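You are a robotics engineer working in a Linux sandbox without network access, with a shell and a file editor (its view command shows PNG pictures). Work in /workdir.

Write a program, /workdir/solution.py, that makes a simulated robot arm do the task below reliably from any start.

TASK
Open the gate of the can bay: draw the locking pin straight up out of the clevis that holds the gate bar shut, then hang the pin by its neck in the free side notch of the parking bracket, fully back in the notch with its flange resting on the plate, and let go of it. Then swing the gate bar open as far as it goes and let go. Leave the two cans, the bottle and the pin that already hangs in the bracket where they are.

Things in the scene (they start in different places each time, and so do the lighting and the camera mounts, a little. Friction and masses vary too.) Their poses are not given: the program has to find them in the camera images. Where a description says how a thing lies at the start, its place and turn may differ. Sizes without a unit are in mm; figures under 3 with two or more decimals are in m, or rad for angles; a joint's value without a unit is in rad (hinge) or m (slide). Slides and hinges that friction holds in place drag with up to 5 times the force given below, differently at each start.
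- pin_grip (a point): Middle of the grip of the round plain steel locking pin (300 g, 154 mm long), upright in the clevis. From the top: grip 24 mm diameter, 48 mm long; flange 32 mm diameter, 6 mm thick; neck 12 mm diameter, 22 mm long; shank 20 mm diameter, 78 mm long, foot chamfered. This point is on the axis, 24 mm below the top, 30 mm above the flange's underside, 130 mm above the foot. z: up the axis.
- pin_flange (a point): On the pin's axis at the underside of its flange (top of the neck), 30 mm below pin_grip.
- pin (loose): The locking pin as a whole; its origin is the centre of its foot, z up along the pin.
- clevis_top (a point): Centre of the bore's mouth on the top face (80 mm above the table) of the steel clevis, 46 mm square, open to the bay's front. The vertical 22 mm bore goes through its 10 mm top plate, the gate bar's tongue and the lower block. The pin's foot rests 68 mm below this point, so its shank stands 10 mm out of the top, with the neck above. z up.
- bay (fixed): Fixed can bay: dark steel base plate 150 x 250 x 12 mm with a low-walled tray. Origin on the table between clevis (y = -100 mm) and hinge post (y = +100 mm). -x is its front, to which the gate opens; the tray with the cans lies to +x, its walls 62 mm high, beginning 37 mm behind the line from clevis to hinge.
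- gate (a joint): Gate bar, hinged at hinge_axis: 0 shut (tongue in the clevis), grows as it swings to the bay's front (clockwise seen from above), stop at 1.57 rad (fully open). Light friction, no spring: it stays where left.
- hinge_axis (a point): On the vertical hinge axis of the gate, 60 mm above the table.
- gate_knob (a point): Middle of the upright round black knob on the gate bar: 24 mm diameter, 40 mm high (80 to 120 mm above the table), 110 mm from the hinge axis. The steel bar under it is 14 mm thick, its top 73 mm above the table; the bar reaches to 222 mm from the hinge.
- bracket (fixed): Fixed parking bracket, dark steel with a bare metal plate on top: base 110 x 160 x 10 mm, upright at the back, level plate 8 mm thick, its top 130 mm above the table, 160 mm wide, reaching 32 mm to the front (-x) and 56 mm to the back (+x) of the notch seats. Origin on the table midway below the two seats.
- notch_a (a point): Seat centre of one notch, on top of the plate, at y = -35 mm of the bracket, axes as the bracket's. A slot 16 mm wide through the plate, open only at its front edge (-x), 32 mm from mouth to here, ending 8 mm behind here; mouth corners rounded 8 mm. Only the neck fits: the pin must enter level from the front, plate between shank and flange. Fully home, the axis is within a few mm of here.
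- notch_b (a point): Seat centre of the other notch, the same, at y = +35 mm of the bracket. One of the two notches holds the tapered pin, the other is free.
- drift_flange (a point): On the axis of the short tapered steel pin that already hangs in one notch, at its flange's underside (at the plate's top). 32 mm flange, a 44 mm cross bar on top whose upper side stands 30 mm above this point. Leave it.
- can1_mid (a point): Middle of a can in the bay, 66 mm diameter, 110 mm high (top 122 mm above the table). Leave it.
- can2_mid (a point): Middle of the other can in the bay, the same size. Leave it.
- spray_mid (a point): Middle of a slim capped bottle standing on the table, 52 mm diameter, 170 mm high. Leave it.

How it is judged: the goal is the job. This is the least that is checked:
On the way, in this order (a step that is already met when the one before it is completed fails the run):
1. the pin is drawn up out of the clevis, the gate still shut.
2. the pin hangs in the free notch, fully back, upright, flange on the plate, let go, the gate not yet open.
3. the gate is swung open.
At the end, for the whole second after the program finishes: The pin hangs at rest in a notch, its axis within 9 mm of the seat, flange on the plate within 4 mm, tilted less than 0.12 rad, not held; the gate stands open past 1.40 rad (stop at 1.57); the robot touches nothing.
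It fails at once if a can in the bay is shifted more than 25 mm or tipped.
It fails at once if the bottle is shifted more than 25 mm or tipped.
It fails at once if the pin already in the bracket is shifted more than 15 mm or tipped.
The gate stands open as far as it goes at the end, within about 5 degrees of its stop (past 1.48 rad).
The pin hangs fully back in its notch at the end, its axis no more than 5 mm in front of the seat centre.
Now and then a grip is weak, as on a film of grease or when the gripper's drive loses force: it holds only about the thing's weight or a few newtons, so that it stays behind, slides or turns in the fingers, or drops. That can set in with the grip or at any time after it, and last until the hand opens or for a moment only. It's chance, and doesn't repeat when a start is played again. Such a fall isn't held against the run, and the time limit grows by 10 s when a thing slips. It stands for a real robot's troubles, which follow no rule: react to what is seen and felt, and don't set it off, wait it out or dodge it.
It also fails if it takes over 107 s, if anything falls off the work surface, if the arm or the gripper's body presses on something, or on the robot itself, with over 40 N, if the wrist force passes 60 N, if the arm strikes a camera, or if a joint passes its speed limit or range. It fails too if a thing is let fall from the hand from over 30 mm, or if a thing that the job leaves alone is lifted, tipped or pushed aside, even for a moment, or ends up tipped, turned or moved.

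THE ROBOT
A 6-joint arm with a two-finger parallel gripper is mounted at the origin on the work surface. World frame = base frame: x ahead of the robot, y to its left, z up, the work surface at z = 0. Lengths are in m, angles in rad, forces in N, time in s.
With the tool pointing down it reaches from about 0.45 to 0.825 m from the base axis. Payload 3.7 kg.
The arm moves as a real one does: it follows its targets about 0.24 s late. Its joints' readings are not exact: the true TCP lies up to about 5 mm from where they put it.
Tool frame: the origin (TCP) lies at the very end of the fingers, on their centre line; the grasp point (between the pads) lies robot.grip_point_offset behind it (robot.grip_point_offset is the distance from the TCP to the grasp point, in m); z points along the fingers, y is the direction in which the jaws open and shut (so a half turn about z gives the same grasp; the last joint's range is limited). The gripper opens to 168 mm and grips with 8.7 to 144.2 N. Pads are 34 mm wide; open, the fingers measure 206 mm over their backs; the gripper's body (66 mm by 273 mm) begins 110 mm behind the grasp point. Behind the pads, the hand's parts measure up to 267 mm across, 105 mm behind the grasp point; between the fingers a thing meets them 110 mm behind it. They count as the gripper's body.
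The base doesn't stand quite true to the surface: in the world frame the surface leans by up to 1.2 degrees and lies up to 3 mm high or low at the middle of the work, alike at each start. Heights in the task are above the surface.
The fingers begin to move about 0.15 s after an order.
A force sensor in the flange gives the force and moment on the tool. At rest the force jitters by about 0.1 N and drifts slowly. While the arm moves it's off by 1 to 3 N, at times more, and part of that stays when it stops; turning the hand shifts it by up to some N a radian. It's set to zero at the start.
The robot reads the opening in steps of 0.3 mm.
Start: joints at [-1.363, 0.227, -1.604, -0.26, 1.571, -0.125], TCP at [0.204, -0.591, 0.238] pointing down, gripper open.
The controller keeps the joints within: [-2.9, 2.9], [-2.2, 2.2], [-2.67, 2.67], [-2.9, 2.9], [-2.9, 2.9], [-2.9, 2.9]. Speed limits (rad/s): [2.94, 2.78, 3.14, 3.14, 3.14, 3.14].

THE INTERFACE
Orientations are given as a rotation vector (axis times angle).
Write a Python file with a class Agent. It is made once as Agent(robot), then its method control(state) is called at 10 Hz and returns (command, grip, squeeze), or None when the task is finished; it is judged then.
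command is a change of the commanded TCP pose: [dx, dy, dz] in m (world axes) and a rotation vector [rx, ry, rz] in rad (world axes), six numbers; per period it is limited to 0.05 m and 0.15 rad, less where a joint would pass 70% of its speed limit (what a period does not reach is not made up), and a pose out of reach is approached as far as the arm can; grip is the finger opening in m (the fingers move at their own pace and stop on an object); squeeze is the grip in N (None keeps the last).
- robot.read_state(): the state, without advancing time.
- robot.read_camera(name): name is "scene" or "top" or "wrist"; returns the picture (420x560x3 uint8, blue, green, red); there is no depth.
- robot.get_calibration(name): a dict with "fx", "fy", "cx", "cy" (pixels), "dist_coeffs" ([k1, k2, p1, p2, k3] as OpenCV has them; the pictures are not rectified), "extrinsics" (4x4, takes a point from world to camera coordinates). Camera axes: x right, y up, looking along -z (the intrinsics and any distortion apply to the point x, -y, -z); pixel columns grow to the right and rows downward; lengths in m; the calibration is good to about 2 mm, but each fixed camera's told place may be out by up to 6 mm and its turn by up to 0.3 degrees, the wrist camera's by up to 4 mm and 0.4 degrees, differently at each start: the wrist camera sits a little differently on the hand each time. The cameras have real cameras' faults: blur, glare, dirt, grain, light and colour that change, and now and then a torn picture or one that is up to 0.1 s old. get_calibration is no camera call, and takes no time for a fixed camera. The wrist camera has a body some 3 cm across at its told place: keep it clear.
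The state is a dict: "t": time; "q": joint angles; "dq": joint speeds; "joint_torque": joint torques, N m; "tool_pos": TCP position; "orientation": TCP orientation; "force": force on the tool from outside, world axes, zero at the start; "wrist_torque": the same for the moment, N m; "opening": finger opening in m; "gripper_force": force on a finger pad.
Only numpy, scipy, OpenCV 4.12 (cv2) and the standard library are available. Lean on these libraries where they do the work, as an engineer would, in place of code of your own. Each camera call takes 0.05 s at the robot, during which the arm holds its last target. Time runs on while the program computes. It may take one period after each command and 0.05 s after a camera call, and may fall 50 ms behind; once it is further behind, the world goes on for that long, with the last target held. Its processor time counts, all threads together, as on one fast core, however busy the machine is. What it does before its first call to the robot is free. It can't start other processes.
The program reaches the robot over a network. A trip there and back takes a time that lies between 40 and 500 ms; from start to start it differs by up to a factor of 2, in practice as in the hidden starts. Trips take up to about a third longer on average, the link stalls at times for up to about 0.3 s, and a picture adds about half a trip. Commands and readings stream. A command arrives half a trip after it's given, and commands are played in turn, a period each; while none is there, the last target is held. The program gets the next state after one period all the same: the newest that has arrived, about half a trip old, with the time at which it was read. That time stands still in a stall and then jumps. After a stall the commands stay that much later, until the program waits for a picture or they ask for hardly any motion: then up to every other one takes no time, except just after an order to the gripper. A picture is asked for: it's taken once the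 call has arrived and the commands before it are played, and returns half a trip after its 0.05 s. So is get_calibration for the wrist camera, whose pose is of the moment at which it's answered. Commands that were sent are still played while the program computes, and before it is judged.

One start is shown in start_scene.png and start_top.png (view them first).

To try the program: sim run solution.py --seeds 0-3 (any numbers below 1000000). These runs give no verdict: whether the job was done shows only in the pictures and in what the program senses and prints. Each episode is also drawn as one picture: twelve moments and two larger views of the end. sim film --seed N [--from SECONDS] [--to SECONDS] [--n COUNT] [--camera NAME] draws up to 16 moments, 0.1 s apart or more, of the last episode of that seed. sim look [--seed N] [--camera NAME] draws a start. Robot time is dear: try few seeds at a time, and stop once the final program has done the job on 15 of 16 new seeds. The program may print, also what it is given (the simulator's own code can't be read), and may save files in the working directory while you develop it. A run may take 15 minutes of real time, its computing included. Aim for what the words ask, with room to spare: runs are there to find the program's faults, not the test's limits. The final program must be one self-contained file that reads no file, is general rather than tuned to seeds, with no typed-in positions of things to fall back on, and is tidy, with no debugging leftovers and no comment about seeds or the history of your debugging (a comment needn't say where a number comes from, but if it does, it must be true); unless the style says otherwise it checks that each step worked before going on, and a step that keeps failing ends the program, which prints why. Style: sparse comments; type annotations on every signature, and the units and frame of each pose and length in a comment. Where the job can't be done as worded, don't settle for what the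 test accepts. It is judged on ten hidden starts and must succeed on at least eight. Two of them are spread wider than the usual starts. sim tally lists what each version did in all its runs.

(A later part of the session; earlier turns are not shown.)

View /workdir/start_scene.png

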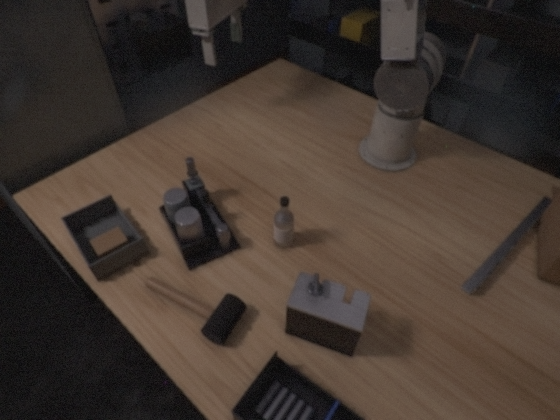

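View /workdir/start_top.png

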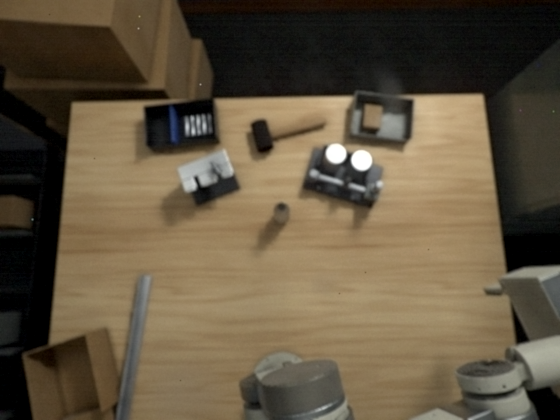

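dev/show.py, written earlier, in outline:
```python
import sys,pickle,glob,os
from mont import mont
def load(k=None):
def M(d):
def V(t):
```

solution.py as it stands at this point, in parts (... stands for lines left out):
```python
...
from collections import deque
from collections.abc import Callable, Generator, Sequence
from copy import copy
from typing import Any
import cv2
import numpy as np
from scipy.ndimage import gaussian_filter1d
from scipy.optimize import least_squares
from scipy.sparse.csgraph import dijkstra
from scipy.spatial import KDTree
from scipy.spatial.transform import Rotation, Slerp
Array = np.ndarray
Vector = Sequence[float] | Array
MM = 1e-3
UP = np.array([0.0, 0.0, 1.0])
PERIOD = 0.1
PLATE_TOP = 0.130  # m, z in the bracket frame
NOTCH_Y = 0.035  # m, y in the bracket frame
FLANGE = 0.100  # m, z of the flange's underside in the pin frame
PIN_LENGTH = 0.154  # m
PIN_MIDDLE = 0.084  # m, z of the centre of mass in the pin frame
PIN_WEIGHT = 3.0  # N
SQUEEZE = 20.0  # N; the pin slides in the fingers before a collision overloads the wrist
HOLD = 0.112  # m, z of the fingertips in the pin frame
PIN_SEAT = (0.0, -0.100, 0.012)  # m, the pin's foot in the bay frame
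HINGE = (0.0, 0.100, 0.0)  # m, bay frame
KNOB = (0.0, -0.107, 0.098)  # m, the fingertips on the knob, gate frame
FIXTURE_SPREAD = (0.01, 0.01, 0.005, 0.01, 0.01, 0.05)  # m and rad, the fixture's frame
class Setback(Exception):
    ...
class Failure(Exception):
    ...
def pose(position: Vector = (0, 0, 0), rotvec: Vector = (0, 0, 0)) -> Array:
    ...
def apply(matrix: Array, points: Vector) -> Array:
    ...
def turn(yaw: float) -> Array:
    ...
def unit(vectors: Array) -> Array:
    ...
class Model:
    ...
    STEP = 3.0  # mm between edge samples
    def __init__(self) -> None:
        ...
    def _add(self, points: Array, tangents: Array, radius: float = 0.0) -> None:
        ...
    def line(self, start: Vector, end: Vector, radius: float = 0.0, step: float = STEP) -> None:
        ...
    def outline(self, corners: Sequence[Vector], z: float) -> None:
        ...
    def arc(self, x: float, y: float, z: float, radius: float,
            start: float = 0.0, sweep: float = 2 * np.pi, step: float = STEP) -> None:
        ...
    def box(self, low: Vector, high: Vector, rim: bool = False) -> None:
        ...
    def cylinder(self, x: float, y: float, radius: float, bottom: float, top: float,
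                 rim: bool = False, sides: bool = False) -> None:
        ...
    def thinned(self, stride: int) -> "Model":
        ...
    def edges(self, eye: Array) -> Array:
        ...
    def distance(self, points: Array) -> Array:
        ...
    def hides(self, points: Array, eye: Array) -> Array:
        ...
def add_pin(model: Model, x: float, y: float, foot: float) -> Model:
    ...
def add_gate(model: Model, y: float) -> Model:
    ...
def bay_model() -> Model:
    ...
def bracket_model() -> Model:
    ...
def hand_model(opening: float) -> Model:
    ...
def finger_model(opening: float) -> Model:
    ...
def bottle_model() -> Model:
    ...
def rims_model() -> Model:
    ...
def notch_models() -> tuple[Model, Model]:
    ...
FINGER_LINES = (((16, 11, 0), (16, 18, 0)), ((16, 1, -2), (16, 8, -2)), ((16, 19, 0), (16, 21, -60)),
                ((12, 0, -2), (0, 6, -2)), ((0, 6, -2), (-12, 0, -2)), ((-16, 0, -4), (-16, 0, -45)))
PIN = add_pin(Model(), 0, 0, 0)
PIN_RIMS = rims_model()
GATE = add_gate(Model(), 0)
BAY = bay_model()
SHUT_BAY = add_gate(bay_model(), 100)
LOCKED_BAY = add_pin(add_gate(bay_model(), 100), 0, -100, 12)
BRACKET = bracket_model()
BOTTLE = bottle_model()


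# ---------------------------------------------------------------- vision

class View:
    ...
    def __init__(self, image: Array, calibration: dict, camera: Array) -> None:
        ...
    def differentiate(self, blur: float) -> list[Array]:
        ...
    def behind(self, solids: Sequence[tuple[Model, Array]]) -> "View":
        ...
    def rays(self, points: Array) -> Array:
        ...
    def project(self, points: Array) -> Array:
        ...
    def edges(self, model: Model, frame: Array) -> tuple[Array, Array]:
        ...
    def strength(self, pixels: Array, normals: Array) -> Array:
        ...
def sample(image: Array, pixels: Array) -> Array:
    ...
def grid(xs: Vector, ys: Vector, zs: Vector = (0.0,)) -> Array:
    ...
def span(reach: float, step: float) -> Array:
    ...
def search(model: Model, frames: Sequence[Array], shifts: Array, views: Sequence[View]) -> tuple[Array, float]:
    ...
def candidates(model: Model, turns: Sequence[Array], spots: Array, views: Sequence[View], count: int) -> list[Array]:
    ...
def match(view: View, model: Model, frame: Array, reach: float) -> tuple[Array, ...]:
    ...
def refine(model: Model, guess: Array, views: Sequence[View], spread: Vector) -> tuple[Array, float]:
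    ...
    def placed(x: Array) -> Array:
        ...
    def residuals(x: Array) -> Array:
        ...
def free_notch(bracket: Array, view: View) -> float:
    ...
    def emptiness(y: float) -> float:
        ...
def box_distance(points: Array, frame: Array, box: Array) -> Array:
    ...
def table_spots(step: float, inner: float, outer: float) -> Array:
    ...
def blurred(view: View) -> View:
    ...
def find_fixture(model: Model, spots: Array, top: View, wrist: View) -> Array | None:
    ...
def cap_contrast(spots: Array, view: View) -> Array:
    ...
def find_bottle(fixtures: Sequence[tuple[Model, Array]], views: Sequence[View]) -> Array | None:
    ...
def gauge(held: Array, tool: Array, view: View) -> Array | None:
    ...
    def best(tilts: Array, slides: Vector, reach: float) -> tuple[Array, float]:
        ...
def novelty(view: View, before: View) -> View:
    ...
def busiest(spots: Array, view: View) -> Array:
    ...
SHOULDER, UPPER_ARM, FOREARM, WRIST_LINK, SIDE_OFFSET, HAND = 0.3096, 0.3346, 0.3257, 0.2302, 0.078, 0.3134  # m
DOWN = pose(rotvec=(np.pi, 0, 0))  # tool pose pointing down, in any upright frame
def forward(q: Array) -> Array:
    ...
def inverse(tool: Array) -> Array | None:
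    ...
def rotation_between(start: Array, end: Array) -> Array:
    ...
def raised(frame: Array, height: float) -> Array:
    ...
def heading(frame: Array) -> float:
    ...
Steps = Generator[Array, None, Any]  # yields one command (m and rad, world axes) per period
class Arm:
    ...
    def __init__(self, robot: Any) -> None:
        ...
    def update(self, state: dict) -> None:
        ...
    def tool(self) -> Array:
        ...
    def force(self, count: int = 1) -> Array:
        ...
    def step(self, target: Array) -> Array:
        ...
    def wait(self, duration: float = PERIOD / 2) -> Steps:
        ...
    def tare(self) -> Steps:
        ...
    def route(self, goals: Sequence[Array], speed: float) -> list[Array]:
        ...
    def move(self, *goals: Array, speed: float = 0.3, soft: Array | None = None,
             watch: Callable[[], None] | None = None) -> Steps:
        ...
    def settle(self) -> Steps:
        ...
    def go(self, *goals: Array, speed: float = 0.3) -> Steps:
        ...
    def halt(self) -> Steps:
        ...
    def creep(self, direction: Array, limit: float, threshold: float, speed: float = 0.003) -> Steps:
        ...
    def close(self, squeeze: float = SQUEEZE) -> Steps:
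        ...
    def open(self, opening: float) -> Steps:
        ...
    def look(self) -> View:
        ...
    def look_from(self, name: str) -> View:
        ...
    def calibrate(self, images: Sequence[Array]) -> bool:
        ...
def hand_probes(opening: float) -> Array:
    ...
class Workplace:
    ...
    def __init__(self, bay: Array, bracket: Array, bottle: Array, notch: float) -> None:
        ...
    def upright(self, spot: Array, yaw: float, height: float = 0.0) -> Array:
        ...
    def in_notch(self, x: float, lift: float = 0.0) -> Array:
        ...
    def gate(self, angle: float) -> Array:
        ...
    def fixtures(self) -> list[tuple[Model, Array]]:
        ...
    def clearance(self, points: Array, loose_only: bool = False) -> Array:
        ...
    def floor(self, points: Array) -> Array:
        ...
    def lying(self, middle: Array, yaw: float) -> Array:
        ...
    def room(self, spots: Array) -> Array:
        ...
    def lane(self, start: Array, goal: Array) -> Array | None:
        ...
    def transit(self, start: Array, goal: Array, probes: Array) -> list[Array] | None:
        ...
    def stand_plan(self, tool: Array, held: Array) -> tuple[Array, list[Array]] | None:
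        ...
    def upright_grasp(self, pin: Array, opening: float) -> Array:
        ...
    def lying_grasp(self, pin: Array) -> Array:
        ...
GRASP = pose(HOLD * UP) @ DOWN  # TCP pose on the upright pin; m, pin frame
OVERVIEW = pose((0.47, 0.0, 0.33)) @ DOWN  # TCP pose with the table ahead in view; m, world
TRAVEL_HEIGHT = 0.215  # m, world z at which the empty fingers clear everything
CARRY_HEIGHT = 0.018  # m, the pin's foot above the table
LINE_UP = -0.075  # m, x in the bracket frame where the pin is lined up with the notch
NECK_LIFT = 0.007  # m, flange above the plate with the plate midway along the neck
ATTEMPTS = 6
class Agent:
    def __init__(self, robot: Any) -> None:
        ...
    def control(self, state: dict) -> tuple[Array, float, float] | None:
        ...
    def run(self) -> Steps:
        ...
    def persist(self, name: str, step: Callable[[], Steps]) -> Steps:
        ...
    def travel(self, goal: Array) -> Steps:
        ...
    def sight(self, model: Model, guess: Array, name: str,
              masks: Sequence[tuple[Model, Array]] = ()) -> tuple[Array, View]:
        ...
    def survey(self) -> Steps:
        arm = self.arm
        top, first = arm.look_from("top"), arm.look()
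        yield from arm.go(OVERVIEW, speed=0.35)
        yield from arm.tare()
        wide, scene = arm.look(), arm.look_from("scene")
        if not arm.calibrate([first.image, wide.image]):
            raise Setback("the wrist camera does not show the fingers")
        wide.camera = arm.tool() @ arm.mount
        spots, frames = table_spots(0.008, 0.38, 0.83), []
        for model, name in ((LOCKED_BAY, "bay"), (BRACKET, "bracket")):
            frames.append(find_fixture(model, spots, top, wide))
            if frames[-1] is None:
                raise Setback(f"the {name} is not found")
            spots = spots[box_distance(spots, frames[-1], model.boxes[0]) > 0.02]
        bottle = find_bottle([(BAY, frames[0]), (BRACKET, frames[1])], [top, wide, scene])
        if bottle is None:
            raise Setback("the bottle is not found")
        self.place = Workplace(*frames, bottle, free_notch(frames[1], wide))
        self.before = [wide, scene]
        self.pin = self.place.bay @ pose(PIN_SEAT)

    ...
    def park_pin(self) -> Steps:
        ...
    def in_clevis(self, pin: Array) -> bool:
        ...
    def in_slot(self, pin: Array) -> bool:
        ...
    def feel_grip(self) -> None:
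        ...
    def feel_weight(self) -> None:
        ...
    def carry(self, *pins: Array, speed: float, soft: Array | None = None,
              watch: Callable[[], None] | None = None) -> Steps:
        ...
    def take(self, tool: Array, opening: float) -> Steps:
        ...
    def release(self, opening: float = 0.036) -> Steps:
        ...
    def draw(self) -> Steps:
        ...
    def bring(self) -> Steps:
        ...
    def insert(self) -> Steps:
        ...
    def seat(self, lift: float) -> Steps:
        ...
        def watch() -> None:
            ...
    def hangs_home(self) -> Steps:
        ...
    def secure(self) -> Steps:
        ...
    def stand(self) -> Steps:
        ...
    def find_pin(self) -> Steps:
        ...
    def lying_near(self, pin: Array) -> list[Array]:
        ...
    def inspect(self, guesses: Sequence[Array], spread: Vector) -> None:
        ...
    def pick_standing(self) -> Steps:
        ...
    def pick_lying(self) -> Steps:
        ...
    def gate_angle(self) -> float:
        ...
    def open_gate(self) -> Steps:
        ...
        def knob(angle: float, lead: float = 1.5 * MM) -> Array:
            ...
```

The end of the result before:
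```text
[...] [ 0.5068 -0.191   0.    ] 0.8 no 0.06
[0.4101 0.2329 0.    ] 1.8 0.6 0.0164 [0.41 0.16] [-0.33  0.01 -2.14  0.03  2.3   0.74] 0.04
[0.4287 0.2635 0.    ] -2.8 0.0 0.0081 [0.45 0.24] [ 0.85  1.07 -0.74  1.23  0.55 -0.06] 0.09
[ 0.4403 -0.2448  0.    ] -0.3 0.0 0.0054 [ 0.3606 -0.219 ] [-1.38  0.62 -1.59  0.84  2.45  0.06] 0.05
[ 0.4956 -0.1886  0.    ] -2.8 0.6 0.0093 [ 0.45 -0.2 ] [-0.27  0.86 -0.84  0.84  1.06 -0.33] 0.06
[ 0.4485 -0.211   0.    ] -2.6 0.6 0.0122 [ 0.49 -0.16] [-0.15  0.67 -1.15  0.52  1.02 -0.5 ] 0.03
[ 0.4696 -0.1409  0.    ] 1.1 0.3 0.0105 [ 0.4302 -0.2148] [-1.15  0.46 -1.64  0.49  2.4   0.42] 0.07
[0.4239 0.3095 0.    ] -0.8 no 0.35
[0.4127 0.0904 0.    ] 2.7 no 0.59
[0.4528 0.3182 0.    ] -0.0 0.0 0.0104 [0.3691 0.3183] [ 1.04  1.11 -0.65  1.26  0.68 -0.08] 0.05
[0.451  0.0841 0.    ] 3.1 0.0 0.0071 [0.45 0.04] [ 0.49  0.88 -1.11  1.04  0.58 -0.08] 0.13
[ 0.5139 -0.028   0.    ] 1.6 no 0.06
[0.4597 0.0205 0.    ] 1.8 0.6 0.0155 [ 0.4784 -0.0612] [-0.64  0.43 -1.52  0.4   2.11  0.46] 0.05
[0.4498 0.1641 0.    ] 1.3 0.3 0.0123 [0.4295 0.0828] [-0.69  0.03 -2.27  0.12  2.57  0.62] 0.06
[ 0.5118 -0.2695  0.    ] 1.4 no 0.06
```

```bash
cd /workdir; sim run dev/run.py --seeds 5-7
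```

```text
seed 5: ran (49.04 s, 1.64 s of it while the program computed)
  peaks (forces smoothed over 0.04 s; joint_speed as a share of its limit): {'wrist_N': 13.69, 'joint_speed': 0.38}
  printed:
    dev/logs/219139_7254.pkl
    bottle [ 0.45 -0.01  0.69] [ 0.45 -0.01  0.72] [ 0.46 -0.01  0.66] [0.6  0.13 0.38] [0.62 0.13 0.32]
    gauge 0.54 0.53 [-0.  2. -0.]
    gauge 0.58 0.56 [-1. -1. -0.]
    hang [  0.8407  33.9407 130.0085] 0.75
    gate -0.0026018366025517222 0.5630005345200048
    gate 1.5733981633974499 0.5774682044982911
    Done: the pin hangs in its notch and the gate is open.
seed 6: ran (43.73 s, 1.79 s of it while the program computed)
  peaks (forces smoothed over 0.04 s; joint_speed as a share of its limit): {'wrist_N': 24.07, 'joint_speed': 0.28}
  printed:
    dev/logs/219139_7258.pkl
    bottle [ 0.5  -0.    0.68] [0.32 0.46 0.35] [0.5  0.   0.41] [ 0.51 -0.    0.4 ] [0.33 0.4  0.3 ]
    gauge 0.42 0.42 [-3.0999 -1.9843 14.9994]
    gauge 0.52 0.51 [-1. -4. -0.]
    hang [  1.1918 -36.6368 130.035 ] 0.6043956043956044
    gate 0.005398163397448357 0.5586212846569549
    gate 1.5693981633974499 0.45975457168206935
    Done: the pin hangs in its notch and the gate is open.
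seed 7: ran (48.22 s, 1.72 s of it while the program computed)
  peaks (forces smoothed over 0.04 s; joint_speed as a share of its limit): {'wrist_N': 20.34, 'joint_speed': 0.37}
  printed:
    dev/logs/219139_7261.pkl
    bottle [0.56 0.01 0.64] [0.71 0.04 0.37] [0.72 0.02 0.39] [0.56 0.01 0.61] [0.55 0.24 0.39]
    gauge 0.53 0.53 [  1.0999  -2.9843 -14.9994]
    gauge 0.45 0.45 [-1. -4. -0.]
    hang [  2.9545  34.465  129.9939] 0.75
    gate 0.00539816339744835 0.5991353042253101
    gate 1.5773981633974499 0.4910991645298121
    Done: the pin hangs in its notch and the gate is open.
seed 5 drawn, picture: /workdir/pics/film_7_5.png
seed 6 drawn, picture: /workdir/pics/film_7_6.png
seed 7 drawn, picture: /workdir/pics/film_7_7.png
3 run
```

View /workdir/pics/film_7_6.png

```bash
cd /workdir/dev; cat > ph.py <<'E'
from show import *
import itertools
for k in sys.argv[1:]:
    L=load(k);print(k)
    for n,g in itertools.groupby(L['ticks'],lambda t:t[3].replace('/wait','').replace('persist/','').replace('go/move','go').replace('go/settle','go')):
        g=list(g);F=np.array([t[2] for t in g]);print(f"  {g[0][0]['t']:5.1f} {n:45s}",F[np.linalg.norm(F,axis=1).argmax()],'Fz',np.array([F[:,2].min(),F[:,2].max()]))
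E
python3 ph.py 7258 7261; cat > cans.py <<'E'
from show import *
for f in sorted(glob.glob('logs/*')):
    L=pickle.load(open(f,'rb'));fs=[x for x in L['fits'] if x[1]=='LOCKED_BAY']
    if len(fs)<2: continue
    t,n,m,F,s,vs=fs[-1];v=V(vs[0]);o=[]
    for y in (-29,47):
        m=Model();m.arc(0,0,122,32.6);g,s=search(m,[F@pose((.074,y/1e3,0))],grid(span(.014,.0005),span(.014,.0005)),[v]);o+=list((np.linalg.inv(F)@g)[:2,3]*1e3)
    print(f,np.array(o),'mount',L['fits'][0][3][:3,3]*1e3,[(x[1][:5],round(x[4],2)) for x in L['fits']])
E
python3 cans.py; python3 show.py fits 7258
```

View /workdir/dev/t.png

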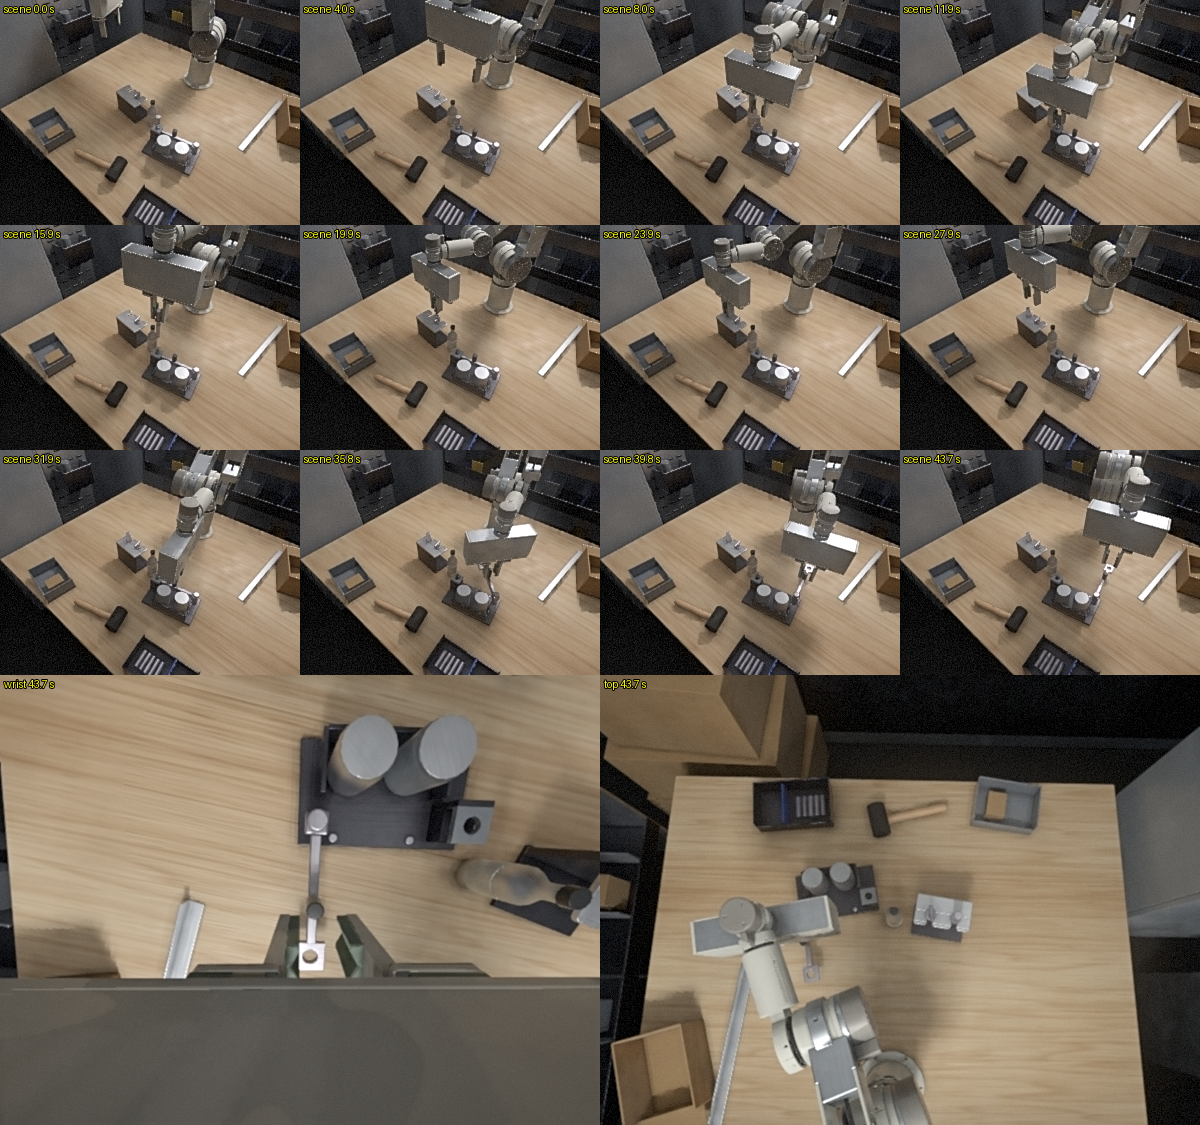

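```text
7258
    0.1 survey/go                                     [-3.4 -2.9 -1.6] Fz [-1.6  1.6]
    3.8 survey/tare                                   [-4.2 -1.5 -0.1] Fz [-0.5 -0.1]
    4.1 park_pin/draw/travel/go                       [-1.7 -0.8  1.5] Fz [-0.9  1.7]
    7.7 park_pin/draw/take/travel/go                  [0.4 0.7 1.5] Fz [0.7 1.5]
    9.0 park_pin/draw/take/go                         [0.2 0.1 2.7] Fz [0.2 2.7]
   10.4 park_pin/draw/take/tare                       [-0.5 -0.2  1.1] Fz [1.1 1.2]
   10.7 park_pin/draw/take/close                      [ 0.2 -0.5  0.6] Fz [-0.1  0.6]
   11.4 park_pin/draw/move                            [ 2.7 -1.1 -5.5] Fz [-5.5  0.2]
   12.7 park_pin/draw/settle                          [-0.1  0.6 -5.2] Fz [-5.2 -3.9]
   13.3 park_pin/draw/move                            [ 0.5 -0.1 -5.3] Fz [-5.3 -4.5]
   14.5 park_pin/bring/carry/move                     [ 0.5  0.3 -6.1] Fz [-6.1 -2.1]
   18.1 park_pin/bring/settle                         [-0.0  0.3 -5.4] Fz [-5.4 -3.9]
   18.9 park_pin/insert/carry/move                    [ 0.4  0.0 -4.1] Fz [-4.1 -3.7]
   19.6 park_pin/insert/seat/carry/move               [-0.1 -0.6 -5.0] Fz [-5.0 -3.5]
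   21.1 park_pin/insert/seat/creep                    [-2.9  0.9 -4.2] Fz [-4.5 -3.7]
   22.7 park_pin/insert/seat/move                     [-6.1  1.2 -4.4] Fz [-4.4 -3.1]
   23.3 park_pin/insert/seat/creep                    [-3.7  0.2 -3.4] Fz [-4.0  0.4]
   24.6 park_pin/insert/seat/release/open             [-14.4   6.4  17.3] Fz [ 0.4 17.3]
   25.2 park_pin/insert/seat/release/move             [ 0.1 -0.3 -1.9] Fz [-1.9  0.4]
   26.3 park_pin/hangs_home/travel/go                 [ 1.8  0.3 -0.3] Fz [-1.3  0.6]
   27.6 open_gate/travel/go                           [-0.2  2.4  2.8] Fz [-2.0  2.8]
   32.4 open_gate/go                                  [ 0.3  1.7 -0.1] Fz [-0.3  0.5]
   33.8 open_gate/tare                                [0.0 1.3 0.6] Fz [0.4 0.7]
   34.1 open_gate/move                                [ 3.6 -1.1 -4.4] Fz [-4.4  0.0]
   36.3 open_gate/go                                  [-0.3 -5.0 -1.2] Fz [-2.5 -0.3]
   37.7 open_gate/creep                               [-3.6 -7.9  2.3] Fz [-3.2  2.3]
   39.4 open_gate/move                                [ -5.2 -11.9   4.7] Fz [2.2 5.1]
   39.8 open_gate                                     [-2.7 -5.3 -0.7] Fz [-1.4 -0.7]
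   40.1 open_gate/go                                  [-0.4 -0.2 -2.9] Fz [-2.9 -0.3]
   42.0                                               [-0.1 -0.1 -1.5] Fz [-1.5 -1.5]
7261
    0.1 survey/go                                     [-1.2 -3.6  0.1] Fz [-1.4  1.4]
    4.2 survey/tare                                   [-2.7  0.5  0.0] Fz [0.0 0.1]
    4.5 park_pin/draw/travel/go                       [1.2 2.2 1.2] Fz [-1.6  1.2]
    8.8 park_pin/draw/take/travel/go                  [0.7 0.3 0.7] Fz [-0.4  0.7]
   10.4 park_pin/draw/take/go                         [0.1 0.6 1.2] Fz [-0.3  1.2]
   12.1 park_pin/draw/take/tare                       [ 0.8  0.1 -0.1] Fz [-0.1  0.1]
   12.4 park_pin/draw/take/close                      [-0.2  0.4  0.2] Fz [-0.0  0.2]
   13.1 park_pin/draw/move                            [ 0.5 -0.1 -3.8] Fz [-3.8  0.4]
   14.5 park_pin/draw/settle                          [-0.2  0.0 -3.4] Fz [-3.4 -2.1]
   15.1 park_pin/draw/move                            [-0.1  0.9 -3.8] Fz [-3.8 -2.8]
   16.4 park_pin/bring/carry/move                     [-1.3 -0.8 -4.8] Fz [-4.8  0.4]
   21.1 park_pin/bring/settle                         [-0.2  1.5 -2.8] Fz [-3.0 -2.0]
   21.7 park_pin/insert/carry/move                    [-0.7 -0.0 -3.0] Fz [-3.0 -2.5]
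   22.9 park_pin/insert/seat/carry/move               [-0.7 -0.3 -3.4] Fz [-3.4 -2.1]
   24.4 park_pin/insert/seat/creep                    [-4.3 -0.8 -1.3] Fz [-2.4 -1.2]
   26.0 park_pin/insert/seat/move                     [-8.4 -2.1 -1.5] Fz [-1.6 -0.7]
   26.6 park_pin/insert/seat/creep                    [-5.1 -2.0  2.4] Fz [-2.1  2.4]
   27.6 park_pin/insert/seat/release/open             [-13.1  -7.5  14.5] Fz [ 0.1 15.1]
   28.2 park_pin/insert/seat/release/move             [-0.5  0.7 -0.7] Fz [-0.7  0.4]
   29.4 park_pin/hangs_home/travel/go                 [-0.7  1.6 -0.4] Fz [-1.0  0.6]
   30.6 open_gate/travel/go                           [-0.6 -1.5  2.5] Fz [-1.3  2.5]
   36.1 open_gate/go                                  [-1.0  1.3  0.3] Fz [-0.5  0.6]
   37.7 open_gate/tare                                [-0.7  0.6 -0.2] Fz [-0.4 -0.2]
   38.0 open_gate/move                                [-1.6 -4.1  1.7] Fz [-1.6  2.1]
   40.2 open_gate/go                                  [-2.9 -3.5  0.7] Fz [-0.5  2.1]
   41.6 open_gate/creep                               [-6.8 -4.7  3.6] Fz [-1.0  3.6]
   43.4 open_gate/move                                [-12.7  -8.4   8.1] Fz [3.6 8.1]
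   43.9 open_gate                                     [-13.8  -8.9   9.3] Fz [-1.4  9.3]
   44.3 open_gate/go                                  [-0.3  0.4  1.7] Fz [-0.8  1.7]
   46.3                                               [-0.1 -0.4 -0.5] Fz [-0.5 -0.5]
logs/217345_6032.pkl [ 75.7 -35.9  74.9  48.1] mount [-0.6 -3.8 -0.4] [('other', 0.97), ('LOCKE', 0.92), ('BRACK', 0.74), ('LOCKE', 0.89), ('BRACK', 0.88), ('SHUT_', 0.94)]
logs/219139_7254.pkl [ 75.7 -32.6  76.8  51.6] mount [4.0 0.1 1.0] [('other', 1.0), ('LOCKE', 0.86), ('BRACK', 0.89), ('LOCKE', 0.87), ('BRACK', 0.84), ('BRACK', 0.9), ('PIN', 0.75), ('BAY', 0.9), ('BAY', 0.94)]
logs/219139_7258.pkl [ 76.7 -34.0  73.1  47.7] mount [ 0.9  0.2 -3.3] [('other', 1.0), ('LOCKE', 0.79), ('BRACK', 0.92), ('LOCKE', 0.79), ('BRACK', 0.88), ('BRACK', 0.91), ('PIN', 0.6), ('BAY', 0.9), ('BAY', 0.93)]
logs/219139_7261.pkl [ 74.2 -34.8  74.2  46.5] mount [ 0.7 -1.6 -0.9] [('other', 0.97), ('LOCKE', 0.94), ('BRACK', 0.83), ('LOCKE', 0.84), ('BRACK', 0.85), ('BRACK', 0.88), ('PIN', 0.75), ('BAY', 0.96), ('BAY', 0.93)]
4.1 other [ 0.9  0.2 -3.3] [-3.7  0.0 -0.0] 1.0
4.1 LOCKED_BAY [538.8 174.4   4.8] [170.2  -8.3   5.8] 0.79
4.1 BRACKET [ 485.1 -138.3   -2.3] [-166.0    1.4   17.8] 0.92
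7.7 LOCKED_BAY [538.1 175.6   0.6] [172.4 -13.2  10.5] 0.79
18.9 BRACKET [ 488.8 -141.4   -1.1] [-161.1   -9.3   16.9] 0.88
27.6 BRACKET [ 484.7 -140.0   -1.3] [-162.8   22.8   20.6] 0.91
27.6 PIN [ 480.9 -177.3   28.1] [-162.7   19.9   16.9] 0.6
31.1 BAY [537.3 175.1   1.9] [165.6  -2.8   7.5] 0.9
42.0 BAY [535.8 175.8   2.0] [167.0  -1.5  16.5] 0.93
```

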